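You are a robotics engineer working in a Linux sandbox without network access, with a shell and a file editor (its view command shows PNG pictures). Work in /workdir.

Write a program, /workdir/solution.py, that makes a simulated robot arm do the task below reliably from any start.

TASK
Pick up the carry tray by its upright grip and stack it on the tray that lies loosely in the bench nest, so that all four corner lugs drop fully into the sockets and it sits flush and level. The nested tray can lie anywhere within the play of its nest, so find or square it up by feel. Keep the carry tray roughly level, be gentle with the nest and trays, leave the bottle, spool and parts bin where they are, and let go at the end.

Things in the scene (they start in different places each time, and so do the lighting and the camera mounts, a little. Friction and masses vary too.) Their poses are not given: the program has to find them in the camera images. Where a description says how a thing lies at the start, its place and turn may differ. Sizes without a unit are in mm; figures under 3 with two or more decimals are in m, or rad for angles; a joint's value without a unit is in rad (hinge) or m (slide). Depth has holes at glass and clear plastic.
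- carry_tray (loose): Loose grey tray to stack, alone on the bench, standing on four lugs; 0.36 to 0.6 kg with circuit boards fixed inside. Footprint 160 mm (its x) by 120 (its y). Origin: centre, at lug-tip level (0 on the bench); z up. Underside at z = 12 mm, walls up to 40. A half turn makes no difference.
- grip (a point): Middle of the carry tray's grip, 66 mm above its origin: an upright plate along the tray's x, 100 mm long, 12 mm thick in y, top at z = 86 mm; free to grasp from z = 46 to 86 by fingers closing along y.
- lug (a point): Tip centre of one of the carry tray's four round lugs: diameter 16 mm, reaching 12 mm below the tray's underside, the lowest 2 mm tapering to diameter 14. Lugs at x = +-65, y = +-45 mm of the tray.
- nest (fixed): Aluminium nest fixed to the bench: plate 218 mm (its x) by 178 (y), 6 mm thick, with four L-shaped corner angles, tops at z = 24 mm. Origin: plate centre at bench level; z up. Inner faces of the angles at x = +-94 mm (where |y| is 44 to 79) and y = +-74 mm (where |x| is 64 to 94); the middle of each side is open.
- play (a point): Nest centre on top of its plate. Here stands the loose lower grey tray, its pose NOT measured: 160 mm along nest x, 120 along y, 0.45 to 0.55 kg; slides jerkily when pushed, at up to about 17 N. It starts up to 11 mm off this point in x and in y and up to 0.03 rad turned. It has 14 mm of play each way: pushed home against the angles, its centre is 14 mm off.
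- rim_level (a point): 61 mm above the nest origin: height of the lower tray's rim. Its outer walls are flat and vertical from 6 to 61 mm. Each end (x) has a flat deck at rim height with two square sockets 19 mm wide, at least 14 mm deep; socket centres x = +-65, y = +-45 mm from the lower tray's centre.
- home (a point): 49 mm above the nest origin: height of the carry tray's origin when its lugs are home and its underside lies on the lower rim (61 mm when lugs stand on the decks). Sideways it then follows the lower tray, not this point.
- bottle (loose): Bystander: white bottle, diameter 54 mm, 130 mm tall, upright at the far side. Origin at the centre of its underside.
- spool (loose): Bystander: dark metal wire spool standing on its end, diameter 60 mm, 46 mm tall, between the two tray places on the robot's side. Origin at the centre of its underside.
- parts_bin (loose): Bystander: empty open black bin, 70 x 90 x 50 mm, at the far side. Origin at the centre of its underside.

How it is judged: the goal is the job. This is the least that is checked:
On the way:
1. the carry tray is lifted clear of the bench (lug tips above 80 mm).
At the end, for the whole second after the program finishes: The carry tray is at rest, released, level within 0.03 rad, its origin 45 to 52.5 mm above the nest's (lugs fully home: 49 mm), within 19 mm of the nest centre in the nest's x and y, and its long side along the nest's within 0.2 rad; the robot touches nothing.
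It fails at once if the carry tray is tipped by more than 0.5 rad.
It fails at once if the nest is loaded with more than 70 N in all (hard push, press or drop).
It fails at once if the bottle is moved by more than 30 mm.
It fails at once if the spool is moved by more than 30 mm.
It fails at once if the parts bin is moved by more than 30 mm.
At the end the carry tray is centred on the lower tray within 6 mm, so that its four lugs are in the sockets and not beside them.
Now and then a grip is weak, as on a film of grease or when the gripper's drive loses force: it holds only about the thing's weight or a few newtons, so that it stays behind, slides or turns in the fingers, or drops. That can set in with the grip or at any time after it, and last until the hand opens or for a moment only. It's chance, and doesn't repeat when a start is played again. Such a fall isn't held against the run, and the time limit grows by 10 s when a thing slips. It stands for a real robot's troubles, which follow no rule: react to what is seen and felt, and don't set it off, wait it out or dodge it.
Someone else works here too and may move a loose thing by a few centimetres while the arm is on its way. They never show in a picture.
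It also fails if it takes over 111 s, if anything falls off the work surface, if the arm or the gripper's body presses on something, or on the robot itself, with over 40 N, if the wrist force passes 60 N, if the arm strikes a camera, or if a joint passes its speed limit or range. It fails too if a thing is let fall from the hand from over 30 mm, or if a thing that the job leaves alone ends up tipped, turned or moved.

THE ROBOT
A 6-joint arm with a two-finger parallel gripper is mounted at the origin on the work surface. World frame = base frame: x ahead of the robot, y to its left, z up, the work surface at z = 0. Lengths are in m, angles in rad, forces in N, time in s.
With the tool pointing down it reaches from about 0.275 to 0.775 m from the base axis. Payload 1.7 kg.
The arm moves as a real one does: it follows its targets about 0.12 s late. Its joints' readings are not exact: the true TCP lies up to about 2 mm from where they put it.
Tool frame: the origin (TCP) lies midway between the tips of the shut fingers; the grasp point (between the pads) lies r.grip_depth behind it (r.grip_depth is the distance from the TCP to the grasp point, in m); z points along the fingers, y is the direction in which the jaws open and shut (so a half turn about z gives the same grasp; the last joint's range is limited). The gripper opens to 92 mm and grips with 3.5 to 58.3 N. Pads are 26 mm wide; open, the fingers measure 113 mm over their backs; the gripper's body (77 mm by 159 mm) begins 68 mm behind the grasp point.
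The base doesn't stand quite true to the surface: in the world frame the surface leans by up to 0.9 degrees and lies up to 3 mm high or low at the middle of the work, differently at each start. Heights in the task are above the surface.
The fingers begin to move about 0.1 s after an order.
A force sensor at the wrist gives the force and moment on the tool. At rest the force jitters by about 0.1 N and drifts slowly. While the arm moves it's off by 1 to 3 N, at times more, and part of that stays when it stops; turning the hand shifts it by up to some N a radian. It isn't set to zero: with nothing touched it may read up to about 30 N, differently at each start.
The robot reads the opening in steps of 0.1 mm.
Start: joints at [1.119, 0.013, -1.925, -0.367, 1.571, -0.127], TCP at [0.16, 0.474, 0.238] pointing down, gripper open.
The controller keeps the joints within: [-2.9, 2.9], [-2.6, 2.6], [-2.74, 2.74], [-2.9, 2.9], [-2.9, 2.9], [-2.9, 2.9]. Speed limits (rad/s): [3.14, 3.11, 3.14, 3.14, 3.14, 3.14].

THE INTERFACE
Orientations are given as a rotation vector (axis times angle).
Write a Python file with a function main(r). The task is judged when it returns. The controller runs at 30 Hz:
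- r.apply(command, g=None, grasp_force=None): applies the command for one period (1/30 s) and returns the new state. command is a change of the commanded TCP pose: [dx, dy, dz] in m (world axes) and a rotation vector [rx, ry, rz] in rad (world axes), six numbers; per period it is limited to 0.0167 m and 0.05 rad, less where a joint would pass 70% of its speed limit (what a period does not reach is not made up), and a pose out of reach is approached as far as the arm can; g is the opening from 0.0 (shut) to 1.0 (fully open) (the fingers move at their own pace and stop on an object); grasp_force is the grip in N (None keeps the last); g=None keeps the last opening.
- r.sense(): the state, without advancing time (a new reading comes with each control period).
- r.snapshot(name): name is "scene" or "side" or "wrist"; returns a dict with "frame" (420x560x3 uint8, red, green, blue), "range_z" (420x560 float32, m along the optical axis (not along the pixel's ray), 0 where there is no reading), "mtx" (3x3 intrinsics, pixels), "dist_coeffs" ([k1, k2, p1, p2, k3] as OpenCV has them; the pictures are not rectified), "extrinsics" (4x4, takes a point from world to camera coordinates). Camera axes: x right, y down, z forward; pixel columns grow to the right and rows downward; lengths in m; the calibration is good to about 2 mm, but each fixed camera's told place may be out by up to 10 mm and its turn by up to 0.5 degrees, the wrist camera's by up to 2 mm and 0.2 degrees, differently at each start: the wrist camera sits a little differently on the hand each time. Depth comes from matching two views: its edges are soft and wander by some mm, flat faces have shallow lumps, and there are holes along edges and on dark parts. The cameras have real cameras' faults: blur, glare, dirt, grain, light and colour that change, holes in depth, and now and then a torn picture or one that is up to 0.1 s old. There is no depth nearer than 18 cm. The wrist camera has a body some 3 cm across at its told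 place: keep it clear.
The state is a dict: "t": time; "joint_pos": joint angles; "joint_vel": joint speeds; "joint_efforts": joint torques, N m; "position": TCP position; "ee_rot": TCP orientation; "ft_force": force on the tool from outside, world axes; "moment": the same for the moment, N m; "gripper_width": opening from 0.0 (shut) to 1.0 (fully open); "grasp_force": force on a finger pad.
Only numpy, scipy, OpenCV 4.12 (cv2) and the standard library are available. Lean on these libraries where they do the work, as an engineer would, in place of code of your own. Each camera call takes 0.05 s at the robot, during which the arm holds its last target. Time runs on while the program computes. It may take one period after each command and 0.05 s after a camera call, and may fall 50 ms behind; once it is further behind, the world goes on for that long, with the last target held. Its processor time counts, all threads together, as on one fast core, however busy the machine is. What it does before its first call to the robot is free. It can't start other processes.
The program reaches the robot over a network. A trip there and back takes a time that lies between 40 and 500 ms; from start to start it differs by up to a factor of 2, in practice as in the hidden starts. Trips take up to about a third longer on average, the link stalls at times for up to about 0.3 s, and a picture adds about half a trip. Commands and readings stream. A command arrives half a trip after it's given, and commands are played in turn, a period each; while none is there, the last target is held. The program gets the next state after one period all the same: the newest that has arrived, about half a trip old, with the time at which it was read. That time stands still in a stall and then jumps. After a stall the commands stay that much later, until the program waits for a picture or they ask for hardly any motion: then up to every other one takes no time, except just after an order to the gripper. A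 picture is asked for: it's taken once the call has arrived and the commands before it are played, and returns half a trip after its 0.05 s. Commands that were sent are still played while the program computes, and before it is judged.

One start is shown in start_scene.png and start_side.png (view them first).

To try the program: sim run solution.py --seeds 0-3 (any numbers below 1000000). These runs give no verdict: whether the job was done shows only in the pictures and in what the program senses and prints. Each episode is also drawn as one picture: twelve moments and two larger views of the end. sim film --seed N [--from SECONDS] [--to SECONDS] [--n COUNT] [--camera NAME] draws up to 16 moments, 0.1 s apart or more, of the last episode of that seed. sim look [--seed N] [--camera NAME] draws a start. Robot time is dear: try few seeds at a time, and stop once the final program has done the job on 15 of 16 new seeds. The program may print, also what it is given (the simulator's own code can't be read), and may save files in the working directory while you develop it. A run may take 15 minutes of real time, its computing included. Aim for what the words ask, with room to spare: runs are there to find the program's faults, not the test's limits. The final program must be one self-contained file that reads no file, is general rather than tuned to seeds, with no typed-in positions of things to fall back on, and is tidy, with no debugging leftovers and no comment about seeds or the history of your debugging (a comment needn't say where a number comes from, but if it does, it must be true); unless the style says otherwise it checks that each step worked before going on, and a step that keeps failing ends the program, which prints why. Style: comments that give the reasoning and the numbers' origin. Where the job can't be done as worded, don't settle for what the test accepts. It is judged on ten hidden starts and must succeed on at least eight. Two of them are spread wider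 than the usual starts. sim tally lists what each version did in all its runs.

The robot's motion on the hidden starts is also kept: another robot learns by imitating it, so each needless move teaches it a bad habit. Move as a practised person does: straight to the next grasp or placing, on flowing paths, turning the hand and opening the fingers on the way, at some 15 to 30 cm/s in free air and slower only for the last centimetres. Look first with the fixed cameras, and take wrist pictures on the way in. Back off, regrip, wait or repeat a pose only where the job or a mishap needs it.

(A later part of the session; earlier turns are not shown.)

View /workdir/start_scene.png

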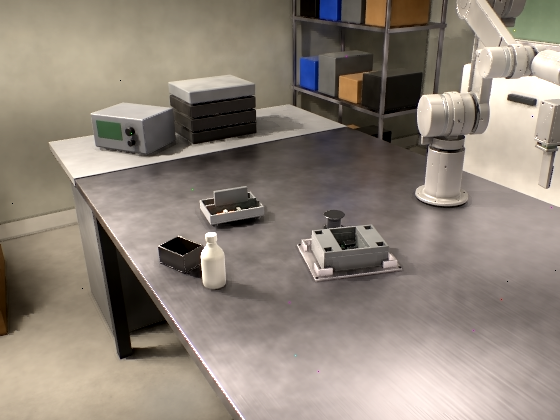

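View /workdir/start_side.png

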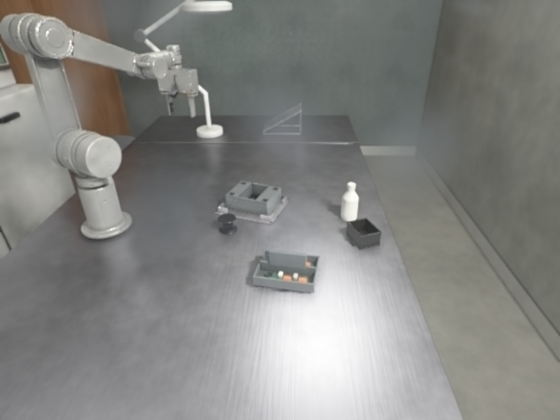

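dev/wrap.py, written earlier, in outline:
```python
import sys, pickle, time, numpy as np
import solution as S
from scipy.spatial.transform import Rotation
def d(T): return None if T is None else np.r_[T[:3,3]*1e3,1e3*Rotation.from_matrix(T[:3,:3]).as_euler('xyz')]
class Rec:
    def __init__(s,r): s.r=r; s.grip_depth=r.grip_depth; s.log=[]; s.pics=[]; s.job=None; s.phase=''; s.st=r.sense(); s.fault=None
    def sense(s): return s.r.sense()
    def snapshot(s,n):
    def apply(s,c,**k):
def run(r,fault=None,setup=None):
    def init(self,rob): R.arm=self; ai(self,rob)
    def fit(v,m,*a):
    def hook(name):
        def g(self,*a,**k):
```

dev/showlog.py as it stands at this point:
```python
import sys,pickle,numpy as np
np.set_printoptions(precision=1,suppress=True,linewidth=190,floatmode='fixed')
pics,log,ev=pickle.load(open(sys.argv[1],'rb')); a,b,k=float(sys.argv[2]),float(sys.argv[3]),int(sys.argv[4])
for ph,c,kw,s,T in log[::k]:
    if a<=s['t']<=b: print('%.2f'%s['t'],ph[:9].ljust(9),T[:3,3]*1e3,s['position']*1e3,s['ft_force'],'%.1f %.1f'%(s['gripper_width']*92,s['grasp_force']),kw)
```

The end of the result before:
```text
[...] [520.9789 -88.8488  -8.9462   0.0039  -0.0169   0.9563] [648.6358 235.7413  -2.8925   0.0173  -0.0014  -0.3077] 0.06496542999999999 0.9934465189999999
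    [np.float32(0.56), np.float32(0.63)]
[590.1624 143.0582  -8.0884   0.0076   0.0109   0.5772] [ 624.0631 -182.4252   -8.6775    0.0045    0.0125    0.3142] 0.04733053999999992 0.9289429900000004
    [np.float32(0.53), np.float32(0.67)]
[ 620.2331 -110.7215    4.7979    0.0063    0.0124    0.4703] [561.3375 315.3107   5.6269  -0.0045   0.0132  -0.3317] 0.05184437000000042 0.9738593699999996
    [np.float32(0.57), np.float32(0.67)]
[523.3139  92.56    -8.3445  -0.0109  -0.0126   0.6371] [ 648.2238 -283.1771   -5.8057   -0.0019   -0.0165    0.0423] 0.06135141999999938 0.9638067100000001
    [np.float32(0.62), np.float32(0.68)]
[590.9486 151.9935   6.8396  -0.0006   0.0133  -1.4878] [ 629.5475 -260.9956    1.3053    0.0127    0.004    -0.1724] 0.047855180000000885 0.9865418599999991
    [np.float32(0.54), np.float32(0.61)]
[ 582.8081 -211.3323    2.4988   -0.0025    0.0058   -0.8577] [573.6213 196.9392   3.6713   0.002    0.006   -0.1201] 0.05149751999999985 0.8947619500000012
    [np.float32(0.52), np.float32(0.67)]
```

```bash
cd /workdir; cat > dev/faults.py <<'E'
import sys; sys.path[:0]=['/workdir/dev','/workdir']
import wrap, numpy as np, solution as S
def dist(R): return np.linalg.norm(R.arm.target[:2,3]-(R.job.lower@S.shift(-S.STAND_BACK))[:2,3])
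def weak(at,periods=None):
    st={'n':None}
    def f(R,k):
        if st['n'] is None and R.phase=='carry' and dist(R)<at: st['n']=0; print('  >> weak grip')
        if st['n'] is not None and st['n']>=0:
            st['n']+=1
            if k.get('g')==1.0: st['n']=-1
            elif periods and st['n']>periods: st['n']=-1; k=dict(k,grasp_force=45.)
            else: k=dict(k,grasp_force=3.5)
        return k
    return f
def drop(at):
    st={'n':None}
    def f(R,k):
        if st['n'] is None and R.phase=='carry' and dist(R)<at: st['n']=0; print('  >> drop')
        if st['n'] is not None and st['n']<=7:
            k=dict(k,g=0.15 if st['n']<7 else 0.0); st['n']+=1
        return k
    return f
def bias(dx,dy):
    def setup(R):
        b=S.best_fit
        def g(v,m,*a):
            p=b(v,m,*a); return p@S.shift(dx,dy) if m is S.LOWER and p is not None else p
        S.best_fit=g
    return setup
E
mk(){ printf 'import sys; sys.path.insert(0,"/workdir/dev")\nfrom faults import *\ndef main(r): wrap.run(r,%s)\n' "$2" > dev/$1.py; }
mk f_weak 'weak(0.2)'; mk f_drop 'drop(0.13)'; mk f_bias 'None,bias(-0.003,0.0035)'
sim run dev/f_weak.py --seeds 7 & sim run dev/f_drop.py --seeds 8 & sim run dev/f_bias.py --seeds 9; wait
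```

```text
seed 7: ran (13.32 s, 0.49 s of it while the program computed)
  peaks (forces smoothed over 0.04 s; joint_speed as a share of its limit): {'wrist_N': 7.33, 'joint_speed': 0.22}
  printed:
      3.8 find_tray tray [589.67 171.41   4.82  10.46  -6.31 210.35] vs prior [ 5.46 -9.68 14.24] h 0.2 tilt 0.001 rel lower [ 43.49 318.81 419.26]
      >> weak grip
      7.8 sight held [ 0.26 -0.21 -0.04 -3.23 -3.31  0.67] lower vs prior [ 9.22 -4.16  0.39  8.03]
     10.2 feel_down True pose [ 0.93  0.12 49.34 -0.57 -3.63  0.09] maxF [2.49 0.86 7.17]
     11.9 find_tray tray [ 489.76 -138.2    49.3    12.53   -0.81 -199.86] vs prior [ 0.93 -0.07  1.64] h 49.4 tilt 0.002 rel lower [ 0.84 -0.03  0.99]
    stacked: the carry tray sits level at home height
    /workdir/data/run_2541736265.pkl
seed 7 drawn, picture: /workdir/pics/film_16_7.png
1 run
seed 9: ran (27.22 s, 0.55 s of it while the program computed)
  peaks (forces smoothed over 0.04 s; joint_speed as a share of its limit): {'wrist_N': 8.92, 'joint_speed': 0.18}; upsets: ['carry_tray was moved 22 mm at 2.9 s']
  printed:
        fit C [561.13 203.05  -0.8   -1.08   6.66 208.17] 0.8
      3.8 find_tray tray [561.13 203.05  -0.8   -1.08   6.66 208.17] vs prior [-16.69 -16.48  21.08] h 0.1 tilt 0.003 rel lower [-15.85 457.63  21.08]
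      8.4 sight held [-0.02 -1.45 -0.26  1.31  1.49 -0.1 ] lower vs prior [  0.95  -5.01  10.35 -20.79]
     10.1 feel_down False pose [ 1.61 -0.91 60.97 -3.57 -5.87 -0.  ] maxF [ 2.99  1.15 12.52]
    the lugs met the decks: looking again
     11.6 sight held [ 0.07 -1.5  -0.37 -0.39 -1.3  -0.06] lower vs prior [ 0.05 -0.13  0.15  1.91]
     13.4 feel_down False pose [ 1.53 -0.92 60.67 -3.38 -5.75 -0.12] maxF [ 3.24  1.32 12.01]
    the lugs met the decks again: feeling for the sockets
     14.8 feel_down False pose [ 1.9  -0.73 60.71 -3.71 -5.88  0.35] maxF [ 3.55  1.56 12.99]
     16.2 feel_down False pose [ 1.28 -0.52 60.87 -3.2  -5.66 -0.01] maxF [ 3.47  1.6  13.22]
     17.5 feel_down False pose [ 1.87  0.25 60.88 -2.95 -6.06  1.13] maxF [ 2.59  2.98 12.97]
     18.9 feel_down False pose [ 1.31 -0.68 60.89 -3.12 -5.91 -0.25] maxF [ 3.17  1.94 13.18]
     20.4 feel_down False pose [ 1.72 -1.03 60.87 -3.91 -6.24 -0.04] maxF [ 3.13  1.98 12.44]
     22.1 feel_down False pose [ 1.65 -1.1  60.85 -3.87 -6.18 -0.17] maxF [ 3.11  1.74 12.32]
     24.4 feel_down True pose [ 0.92 -0.03 48.95 -1.53 -3.07  0.17] maxF [2.09 0.76 5.67]
     25.8 find_tray tray [ 665.31 -250.99   49.92   -3.68   11.47  168.95] vs prior [ 0.68 -1.38  0.69] h 49.2 tilt 0.003 rel lower [ 0.68 -2.89  0.76]
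    stacked: the carry tray sits level at home height
    /workdir/data/run_2552059310.pkl
seed 9 drawn, picture: /workdir/pics/film_17_9.png
1 run
seed 8: ran (31.4 s, 4.58 s of it while the program computed)
  peaks (forces smoothed over 0.04 s; joint_speed as a share of its limit): {'wrist_N': 6.85, 'joint_speed': 0.25}; upsets: ['carry_tray was moved 16 mm at 4.7 s']
  printed:
      5.7 find_tray tray [ 530.21 -241.74    2.04   -0.17    8.19  400.72] vs prior [13.69 16.82 11.57] h -0.0 tilt 0.002 rel lower [ -96.97 -450.87  213.66]
      >> drop
    the tray slipped out of the fingers
        fit C [  595.69   230.67    -6.76  -119.9     11.27 -1295.61] 0.0
        fit C [487.6  120.25  49.67  34.78   5.91 253.78] 0.82
     10.8 find_tray tray [487.6  120.25  49.67  34.78   5.91 253.78] vs prior [ -8.78 -45.93  46.56] h 47.7 tilt 0.036 rel lower [-71.78 -87.51  66.71]
    the tray slipped out of the fingers
        fit C [  578.28   227.07   -15.95  -342.74    45.87 -1270.97] 0.0
     16.0 find_tray tray [483.22 123.24  49.71  33.71   5.9  243.16] vs prior [-5.05 -1.14 -2.08] h 47.8 tilt 0.035 rel lower [-75.54 -83.76  56.1 ]
    the tray slipped out of the fingers
        fit C [  599.76   231.87    -7.74  -130.91    45.46 -1248.46] 0.0
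     21.1 find_tray tray [482.27 125.87  49.78  36.78   5.55 235.52] vs prior [-0.25  0.44 -0.7 ] h 47.9 tilt 0.038 rel lower [-75.98 -81.    48.46]
     25.6 sight held [ 0.   -0.09 -0.5  -0.99  6.72 -1.47] lower vs prior [-5.85  5.29  4.75 -6.27]
     28.2 feel_down True pose [ 0.9   0.28 49.26  0.12 -3.24 -0.04] maxF [2.13 0.81 7.3 ]
     29.9 find_tray tray [535.9  223.74  50.56  -2.12   9.97 180.34] vs prior [ 1.12  0.04 -1.91] h 49.0 tilt 0.004 rel lower [ 0.76  0.08 -0.45]
    stacked: the carry tray sits level at home height
    /workdir/data/run_2583620284.pkl
seed 8 drawn, picture: /workdir/pics/film_18_8.png
1 run
```

```bash
cd /workdir; python3 dev/showlog.py data/run_2583620284.pkl 7.4 19 3; sim film --seed 8 --from 8 --to 17 --n 16 --camera scene
```

```text
7.43 carry     [ 530.6 -241.6   62.1] [ 530.2 -241.1   54.5] [-1.0  1.0  1.9] 11.9 45.0 {}
7.54 carry     [ 530.6 -241.6   78.1] [ 530.2 -241.1   54.5] [-0.8  1.1  2.2] 11.9 45.0 {}
7.63 carry     [ 530.6 -241.4   97.7] [ 530.2 -241.1   55.1] [-0.3  1.1 -0.8] 11.9 45.0 {}
7.74 carry     [ 530.2 -238.3  117.4] [ 528.6 -240.2   60.5] [-0.3  1.5 -1.0] 11.9 45.0 {}
7.83 carry     [ 529.1 -227.6  136.8] [ 528.5 -240.1   74.4] [-1.2  1.3 -0.0] 11.9 45.0 {}
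7.93 carry     [ 526.9 -207.7  152.6] [ 529.6 -240.4   95.4] [-0.5 -0.1 -0.3] 11.9 45.0 {}
8.04 carry     [ 524.1 -181.8  158.8] [ 529.9 -237.0  117.7] [-0.2  0.5 -0.7] 11.9 45.0 {}
8.13 carry     [ 521.1 -154.3  159.0] [ 529.6 -227.7  136.1] [-1.5  0.1  0.0] 11.9 45.0 {}
8.23 carry     [ 518.1 -126.7  158.7] [ 529.3 -209.6  154.1] [-1.7 -0.2  2.2] 11.9 45.0 {}
8.34 carry     [515.0 -99.1 158.4] [ 526.6 -182.0  162.5] [0.8 1.0 1.2] 11.9 45.0 {}
8.43 carry     [512.0 -71.6 158.1] [ 522.2 -155.9  161.3] [-0.6  2.2 -0.3] 11.9 45.0 {}
8.54 carry     [509.0 -44.0 157.8] [ 518.2 -125.7  159.7] [-0.8  2.3 -0.1] 11.9 45.0 {}
8.63 carry     [506.0 -16.4 157.4] [ 515.5 -100.4  159.4] [-1.0  2.1  1.1] 11.9 45.0 {}
8.73 carry     [503.0  11.1 157.1] [512.6 -72.9 159.3] [-0.6  2.5 -0.3] 11.9 45.0 {}
8.84 carry     [500.0  38.7 156.8] [509.3 -43.0 159.0] [-0.0  1.3 -1.9] 11.9 45.0 {}
8.93 carry     [497.0  66.3 156.5] [506.6 -17.7 158.7] [ 0.3  1.1 -2.0] 11.9 45.0 {}
9.03 carry     [494.0  93.8 156.2] [503.6   9.8 158.4] [ 0.8  1.1 -0.4] 11.9 45.0 {'g': 0.15}
9.14 carry     [491.0 121.4 155.8] [500.4  39.7 158.1] [-0.1  0.1  0.6] 11.9 45.0 {'g': 0.15}
9.23 carry     [488.0 148.9 155.5] [497.6  64.9 158.1] [-0.8  1.5 -1.0] 11.9 45.0 {'g': 0.0}
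9.34 carry     [485.1 174.9 155.2] [493.7  94.8 158.8] [-0.3  1.3  3.4] 13.1 0.0 {}
9.43 carry     [483.0 194.7 155.0] [491.5 120.1 160.0] [-0.5  1.3  2.5] 13.7 0.0 {}
9.53 carry     [481.8 205.4 154.9] [489.1 147.6 160.3] [-1.4  2.4  3.6] 13.4 0.0 {}
9.63 carry     [481.5 208.5 154.8] [486.7 173.4 160.3] [-0.8  1.6  4.4] 2.4 0.0 {'g': 1.0}
9.73 carry     [481.5 208.1 155.1] [484.4 193.5 160.0] [-1.0  2.1  4.5] 0.4 0.0 {}
9.83 carry     [482.1 204.1 158.3] [483.1 204.2 159.4] [0.1 2.0 3.8] 0.4 0.0 {}
9.93 carry     [483.6 194.0 166.2] [482.2 208.0 157.9] [-0.4  2.0  4.0] 0.4 0.0 {}
10.04 carry     [485.4 181.8 175.8] [481.6 208.2 156.7] [-0.5  1.5  3.7] 17.0 0.0 {}
10.13 carry     [486.8 171.8 183.7] [480.6 206.4 156.1] [-0.7  2.6  3.1] 40.3 0.0 {}
10.24 carry     [487.4 167.7 186.9] [481.7 196.7 162.3] [0.1 2.3 3.5] 69.0 0.0 {}
10.33 find_tray [487.5 167.4 187.1] [484.5 185.4 173.2] [-0.1  1.6  3.2] 87.8 0.0 {}
10.83 find_tray [487.5 167.4 187.1] [487.8 167.6 188.3] [-0.5  1.3  4.0] 92.0 0.0 {}
12.29 grasp     [487.5 167.1 186.9] [487.7 167.6 187.8] [-0.4  1.1  3.8] 92.0 0.0 {}
12.39 grasp     [487.6 162.9 183.6] [487.8 167.6 187.8] [-0.4  1.3  3.7] 92.0 0.0 {}
12.49 grasp     [487.9 152.7 175.6] [487.7 167.6 187.8] [-0.4  1.2  3.8] 92.0 0.0 {}
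12.59 grasp     [488.3 140.2 165.7] [487.6 167.4 187.5] [-0.2  1.6  4.3] 92.0 0.0 {}
12.69 grasp     [488.7 128.0 154.8] [487.9 163.4 184.5] [-0.8  2.2  4.2] 92.0 0.0 {}
12.79 grasp     [488.8 119.8 140.7] [488.1 153.5 176.6] [-0.0  1.2  4.8] 92.0 0.0 {}
12.90 grasp     [488.7 117.9 125.2] [487.9 139.9 165.2] [0.7 1.3 3.2] 92.0 0.0 {}
12.99 grasp     [488.5 118.3 111.4] [488.4 128.9 155.3] [-0.5  0.8  3.2] 92.0 0.0 {}
13.10 grasp     [488.4 118.5 103.9] [488.9 120.2 140.9] [-0.2  1.2  3.6] 92.0 0.0 {}
13.19 grasp     [488.4 118.5 102.6] [488.5 117.9 126.5] [-0.7  0.6  3.4] 92.0 0.0 {'g': 0.0, 'grasp_force': 45.0}
13.28 grasp     [488.4 118.5 102.6] [487.7 117.7 112.9] [-0.6  3.0  3.8] 92.0 0.0 {}
13.39 grasp     [488.4 118.5 102.6] [486.8 117.7 102.9] [-1.3  1.4  2.9] 92.0 0.0 {}
13.49 grasp     [488.4 118.5 102.6] [487.5 117.8 101.8] [-0.5  0.9  3.8] 91.7 0.0 {}
13.59 grasp     [488.4 118.5 102.6] [488.0 117.8 102.3] [-0.5  1.3  4.2] 73.5 0.0 {}
13.68 grasp     [488.4 118.5 102.6] [488.1 117.8 102.3] [-0.6  1.4  3.9] 50.1 0.0 {}
13.79 grasp     [488.4 118.5 102.6] [488.2 117.8 102.4] [-0.8  1.5  3.9] 21.2 0.0 {}
13.90 carry     [488.4 118.5 102.6] [488.2 118.0 102.4] [-0.2  1.7  2.9] 11.9 45.0 {}
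14.00 carry     [488.4 118.5 104.2] [488.2 118.0 102.4] [-0.3  1.6  3.1] 11.9 45.0 {}
14.10 carry     [488.4 118.5 113.8] [488.2 118.0 102.4] [-1.3  1.3  3.6] 11.9 45.0 {}
14.19 carry     [488.4 118.7 131.3] [488.2 118.2 102.4] [-0.3  0.6  3.2] 11.9 45.0 {}
14.29 carry     [488.0 123.7 148.5] [487.3 118.4 103.2] [-0.1  1.4 -0.6] 11.9 45.0 {}
14.38 carry     [486.6 141.8 157.0] [485.7 118.4 109.3] [-0.4  2.0 -1.1] 11.9 45.0 {}
14.49 carry     [484.6 168.1 157.1] [486.5 119.1 127.6] [-0.5  0.3 -0.5] 11.8 45.0 {}
14.60 carry     [482.6 192.9 155.7] [488.4 125.8 148.8] [-0.1  0.5  4.9] 3.6 0.0 {}
14.69 carry     [482.2 198.9 155.4] [488.9 141.9 159.6] [-0.1 -0.1  4.6] 0.5 0.0 {}
14.75 carry     [482.4 196.4 156.5] [487.9 156.0 162.3] [-0.3  1.6  3.4] 0.4 0.0 {}
14.89 carry     [483.2 187.2 160.6] [484.3 190.8 160.9] [-1.8  2.3  2.1] 0.4 0.0 {}
15.00 carry     [484.4 173.9 166.6] [483.0 199.5 158.7] [-0.8  1.7  4.2] 13.1 0.0 {}
15.10 carry     [485.6 160.2 172.7] [482.5 199.2 157.9] [-0.4  1.8  3.9] 38.1 0.0 {}
15.20 carry     [486.8 146.5 178.8] [482.6 194.3 158.2] [-0.5  2.6  2.9] 64.5 0.0 {}
15.30 carry     [487.9 133.9 184.4] [483.9 182.5 163.1] [-0.4  2.2  2.7] 87.1 0.0 {}
15.40 carry     [488.5 127.1 187.4] [485.4 168.7 170.1] [-0.8  2.3  3.0] 91.4 0.0 {}
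15.49 find_tray [488.6 125.9 187.9] [486.7 156.0 176.1] [0.1 1.8 4.7] 91.9 0.0 {}
15.59 find_tray [488.6 125.9 187.9] [487.9 142.5 182.1] [-1.2  1.7  3.7] 92.0 0.0 {}
17.38 grasp     [488.6 125.9 187.9] [488.6 126.1 188.3] [-0.4  1.4  3.8] 92.0 0.0 {}
17.48 grasp     [488.3 125.5 185.0] [488.6 126.1 188.3] [-0.5  1.3  3.7] 92.0 0.0 {}
17.57 grasp     [487.3 124.1 174.9] [488.6 126.1 188.3] [-0.5  1.4  3.7] 92.0 0.0 {}
17.60 grasp     [485.8 122.1 159.4] [488.6 126.1 188.3] [-0.5  1.4  3.8] 92.0 0.0 {}
17.78 grasp     [484.7 120.9 141.8] [489.3 125.4 187.3] [-0.4  1.9  4.4] 92.0 0.0 {}
17.88 grasp     [484.3 120.9 125.2] [487.8 124.6 182.1] [-1.0  2.0  2.8] 92.0 0.0 {}
17.98 grasp     [484.1 121.3 111.4] [488.3 124.4 177.6] [-0.0  1.5  4.6] 92.0 0.0 {}
18.08 grasp     [484.0 121.5 103.9] [487.8 122.8 164.9] [0.3 1.2 4.7] 92.0 0.0 {}
18.18 grasp     [484.0 121.6 102.7] [485.6 121.1 146.3] [-0.9  0.6  4.0] 92.0 0.0 {'g': 0.0, 'grasp_force': 45.0}
18.27 grasp     [484.0 121.6 102.7] [484.5 120.7 130.1] [-0.1  1.6  3.9] 92.0 0.0 {}
18.38 grasp     [484.0 121.6 102.7] [483.9 120.9 114.1] [-0.2  1.6  3.5] 92.0 0.0 {}
18.48 grasp     [484.0 121.6 102.7] [483.2 120.9 105.2] [-0.9  0.7  3.2] 92.0 0.0 {}
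18.57 grasp     [484.0 121.6 102.7] [483.5 120.9 102.7] [-0.3  1.3  3.8] 92.0 0.0 {}
18.68 grasp     [484.0 121.6 102.7] [484.1 121.0 103.3] [-0.4  1.2  3.8] 77.4 0.0 {}
18.77 grasp     [484.0 121.6 102.7] [484.2 121.1 103.3] [-0.5  1.2  3.9] 52.2 0.0 {}
18.88 grasp     [484.0 121.6 102.7] [484.3 121.1 103.4] [-0.6  1.3  3.6] 23.4 0.0 {}
18.98 carry     [484.0 121.6 102.7] [484.3 121.2 103.4] [-0.6  1.5  2.8] 11.9 45.0 {}
picture: /workdir/pics/part_0_8.png
```

View /workdir/pics/part_0_8.png

```bash
cd /workdir; python3 dev/showlog.py data/run_2583620284.pkl 14.15 14.65 1;echo; python3 dev/showlog.py data/run_2583620284.pkl 19 20 1; echo;  python3 dev/showlog.py data/run_2583620284.pkl 23.6 25 2
```

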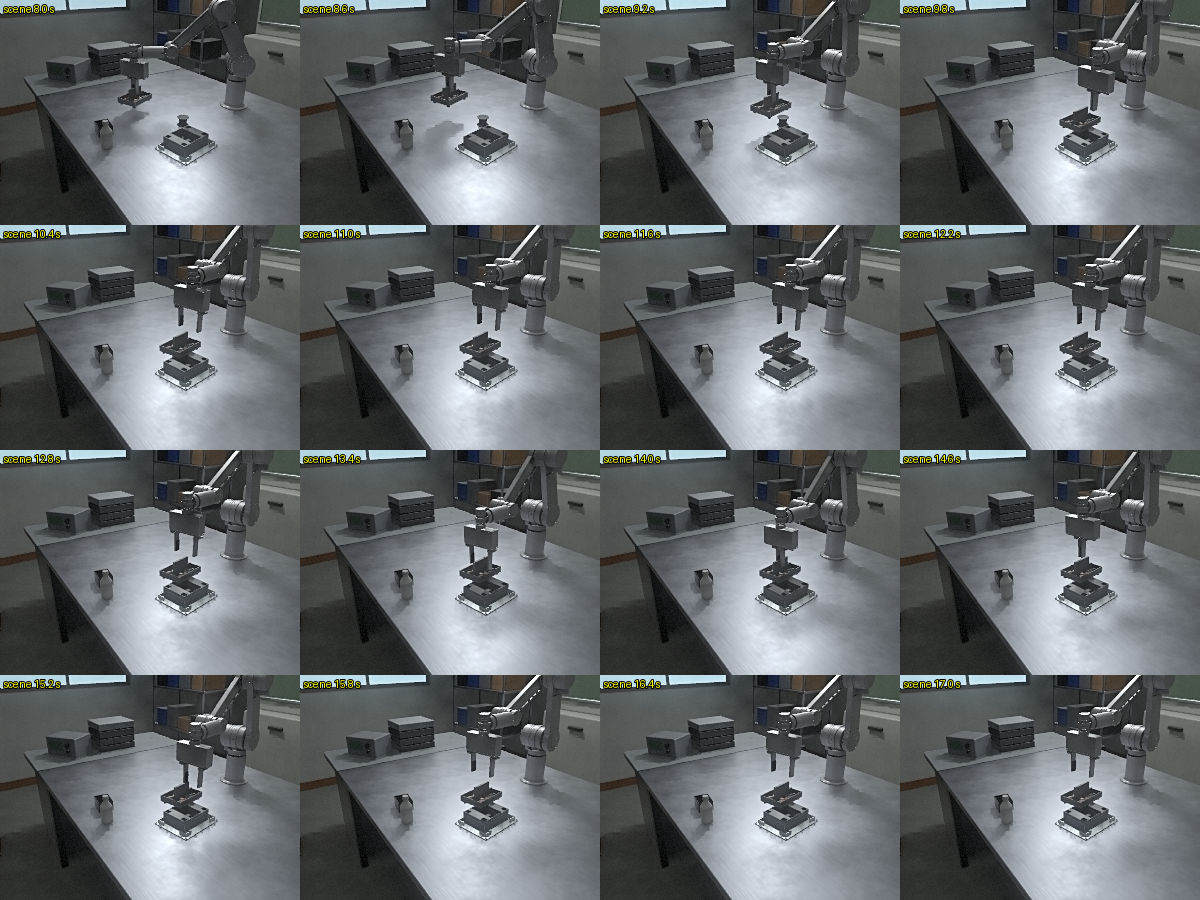

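```text
14.16 carry     [488.4 118.5 125.0] [488.2 118.1 102.4] [-0.8  0.5  3.0] 11.9 45.0 {}
14.19 carry     [488.4 118.7 131.3] [488.2 118.2 102.4] [-0.3  0.6  3.2] 11.9 45.0 {}
14.23 carry     [488.3 119.3 137.5] [488.1 118.3 102.5] [-0.4  1.3 -0.4] 11.9 45.0 {}
14.26 carry     [488.2 120.8 143.4] [488.0 118.4 102.7] [0.2 1.3 0.1] 11.9 45.0 {}
14.29 carry     [488.0 123.7 148.5] [487.3 118.4 103.2] [-0.1  1.4 -0.6] 11.9 45.0 {}
14.32 carry     [487.6 128.2 152.6] [486.7 118.4 103.9] [ 0.2  1.6 -0.8] 11.9 45.0 {}
14.36 carry     [487.2 134.4 155.4] [485.9 118.4 106.7] [-0.7  2.4 -1.1] 11.9 45.0 {}
14.38 carry     [486.6 141.8 157.0] [485.7 118.4 109.3] [-0.4  2.0 -1.1] 11.9 45.0 {}
14.43 carry     [485.9 150.2 157.6] [485.8 118.5 115.3] [-0.2  0.7 -0.8] 11.9 45.0 {}
14.46 carry     [485.2 159.1 157.6] [486.1 118.6 121.1] [-0.4  1.6 -0.8] 11.8 45.0 {}
14.49 carry     [484.6 168.1 157.1] [486.5 119.1 127.6] [-0.5  0.3 -0.5] 11.8 45.0 {}
14.53 carry     [483.9 177.0 156.6] [486.9 120.1 134.3] [0.1 1.2 0.2] 11.6 45.0 {}
14.57 carry     [483.2 185.4 156.1] [487.6 122.5 142.5] [-1.4  1.5  4.6] 7.3 0.0 {}
14.60 carry     [482.6 192.9 155.7] [488.4 125.8 148.8] [-0.1  0.5  4.9] 3.6 0.0 {}
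14.62 carry     [482.2 199.0 155.4] [488.8 129.2 152.8] [-0.2 -0.1  4.1] 2.1 0.0 {'g': 1.0}

19.01 carry     [484.0 121.6 102.8] [484.3 121.2 103.4] [-0.5  1.7  3.0] 11.9 45.0 {}
19.03 carry     [484.0 121.6 103.2] [484.3 121.2 103.4] [-0.4  1.6  2.9] 11.9 45.0 {}
19.08 carry     [484.0 121.6 104.3] [484.3 121.2 103.4] [-0.3  1.9  2.8] 11.9 45.0 {}
19.10 carry     [484.0 121.6 106.3] [484.3 121.2 103.4] [-0.5  1.7  2.8] 11.9 45.0 {}
19.15 carry     [484.0 121.6 109.5] [484.3 121.2 103.4] [-0.8  1.9  3.2] 11.9 25.3 {}
19.18 carry     [484.0 121.6 113.8] [484.3 121.2 103.4] [-1.0  1.8  3.4] 12.0 12.7 {}
19.22 carry     [484.0 121.6 119.1] [484.3 121.2 103.4] [-0.9  2.1  3.4] 12.0 10.8 {}
19.25 carry     [484.0 121.6 125.0] [484.3 121.2 103.4] [-1.0  2.0  3.4] 12.0 10.4 {}
19.27 carry     [483.9 121.7 131.3] [484.3 121.2 103.4] [-0.9  2.0  3.4] 12.0 10.3 {}
19.31 carry     [483.9 122.3 137.5] [484.3 121.2 103.4] [-1.0  2.1  3.4] 12.0 10.2 {}
19.34 carry     [483.9 123.8 143.4] [484.3 121.3 103.4] [-0.6  1.4  4.1] 12.0 10.2 {}
19.38 carry     [483.8 126.6 148.5] [483.9 121.3 103.4] [1.4 0.7 4.1] 12.0 10.2 {}
19.41 carry     [483.7 131.0 152.5] [483.0 121.2 103.6] [0.3 1.4 3.3] 12.0 10.2 {}
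19.45 carry     [483.5 136.9 155.4] [481.6 121.1 105.2] [-0.4  0.9  2.5] 12.0 10.2 {}
19.48 carry     [483.3 144.1 157.0] [481.1 121.1 107.2] [-0.6  1.1  2.5] 12.0 10.2 {}
19.52 carry     [483.1 152.2 157.6] [480.8 121.1 112.6] [0.5 0.9 2.0] 12.0 10.2 {}
19.54 carry     [482.8 160.8 157.5] [481.0 121.1 116.6] [0.8 0.7 2.1] 12.0 10.2 {}
19.57 carry     [482.6 169.5 157.1] [481.4 121.4 122.8] [0.0 0.7 2.0] 12.0 10.2 {}
19.61 carry     [482.3 178.1 156.6] [481.9 122.1 129.5] [-1.7  1.6  2.5] 11.9 10.2 {}
19.65 carry     [482.1 186.2 156.1] [482.6 123.9 137.9] [-1.3  0.9  5.7] 7.4 0.0 {}
19.68 carry     [481.9 193.4 155.7] [483.1 125.7 142.7] [-0.4  2.0  6.0] 4.4 0.0 {}
19.72 carry     [481.7 199.3 155.4] [483.8 130.3 149.6] [-0.7  1.2  6.4] 1.8 0.0 {'g': 1.0}
19.74 carry     [481.7 199.3 155.4] [484.1 134.1 152.9] [-0.8  0.7  5.2] 1.0 0.0 {}
19.78 carry     [481.7 199.3 155.4] [484.4 141.9 156.7] [-1.1  0.6  5.1] 0.5 0.0 {}
19.82 carry     [481.7 199.0 155.5] [484.3 149.3 158.8] [-1.1  0.4  5.4] 0.4 0.0 {}
19.84 carry     [481.7 198.2 155.9] [484.2 155.3 159.8] [-1.2  1.4  5.3] 0.4 0.0 {}
19.88 carry     [481.8 196.7 156.5] [484.0 163.7 160.5] [-0.5  1.6  5.1] 0.4 0.0 {}
19.92 carry     [481.8 194.4 157.6] [483.5 174.2 160.2] [-0.2  2.0  4.8] 0.4 0.0 {}
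19.94 carry     [481.9 191.3 158.9] [483.1 180.3 159.7] [-0.6  2.3  4.0] 0.4 0.0 {}
19.98 carry     [482.0 187.5 160.6] [482.6 187.8 158.9] [0.1 2.8 4.5] 0.4 0.0 {}

23.62 grasp     [483.0 124.0 102.7] [482.1 123.1 102.3] [-0.5  1.4  3.6] 92.0 0.0 {}
23.67 grasp     [483.0 124.0 102.7] [482.6 123.2 102.7] [-0.6  1.5  4.2] 89.0 0.0 {}
23.74 grasp     [483.0 124.0 102.7] [482.8 123.3 102.9] [-0.6  1.4  4.0] 73.5 0.0 {}
23.81 grasp     [483.0 124.0 102.7] [482.9 123.3 103.0] [-0.4  1.2  4.0] 56.6 0.0 {}
23.88 grasp     [483.0 124.0 102.7] [483.0 123.3 103.1] [-0.6  1.3  3.9] 36.7 0.0 {}
23.94 grasp     [483.0 124.0 102.7] [483.0 123.3 103.1] [-0.7  1.2  4.0] 21.2 0.0 {}
24.02 grasp     [483.0 124.0 102.7] [483.0 123.5 103.1] [-0.4  1.8  2.7] 11.9 45.0 {}
24.07 carry     [483.0 124.0 102.8] [483.0 123.5 103.1] [-0.4  1.3  2.6] 11.9 45.0 {}
24.15 carry     [483.0 124.0 104.4] [483.0 123.5 103.1] [-0.5  1.4  2.7] 11.9 45.0 {}
24.22 carry     [483.0 124.0 109.6] [483.0 123.5 103.1] [-0.4  1.3  2.8] 11.9 45.0 {}
24.28 carry     [483.0 124.0 119.1] [483.0 123.6 103.1] [-0.3  0.6  2.7] 11.9 45.0 {}
24.34 carry     [483.0 124.2 131.3] [483.0 123.7 103.1] [-0.5  0.4  2.9] 11.9 45.0 {}
24.42 carry     [483.0 126.2 143.4] [482.8 123.9 103.1] [0.2 1.3 1.9] 11.9 45.0 {}
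24.48 carry     [482.8 133.1 152.5] [481.3 123.9 104.0] [-0.3  1.1 -1.0] 11.9 45.0 {}
24.55 carry     [482.6 145.9 157.0] [479.7 123.9 110.1] [-0.8  0.7 -1.9] 11.9 45.0 {}
24.62 carry     [482.3 162.1 157.5] [480.1 124.1 121.0] [ 0.6  1.3 -1.0] 11.9 45.0 {}
24.68 carry     [482.0 178.9 156.6] [481.0 125.4 132.7] [-0.2  0.5 -0.5] 11.9 45.0 {}
24.75 carry     [481.7 193.9 155.7] [482.5 130.7 146.8] [-1.6 -0.6  0.2] 11.9 45.0 {}
24.81 carry     [481.5 203.8 155.1] [483.3 139.1 154.4] [-1.3 -0.6  1.2] 11.9 45.0 {}
24.88 carry     [481.4 208.0 154.9] [483.4 153.0 158.9] [-0.1  0.2  2.3] 11.9 45.0 {}
24.95 sight     [481.4 208.7 154.8] [483.0 171.3 160.2] [-0.3  1.6  1.0] 11.9 45.0 {}
```

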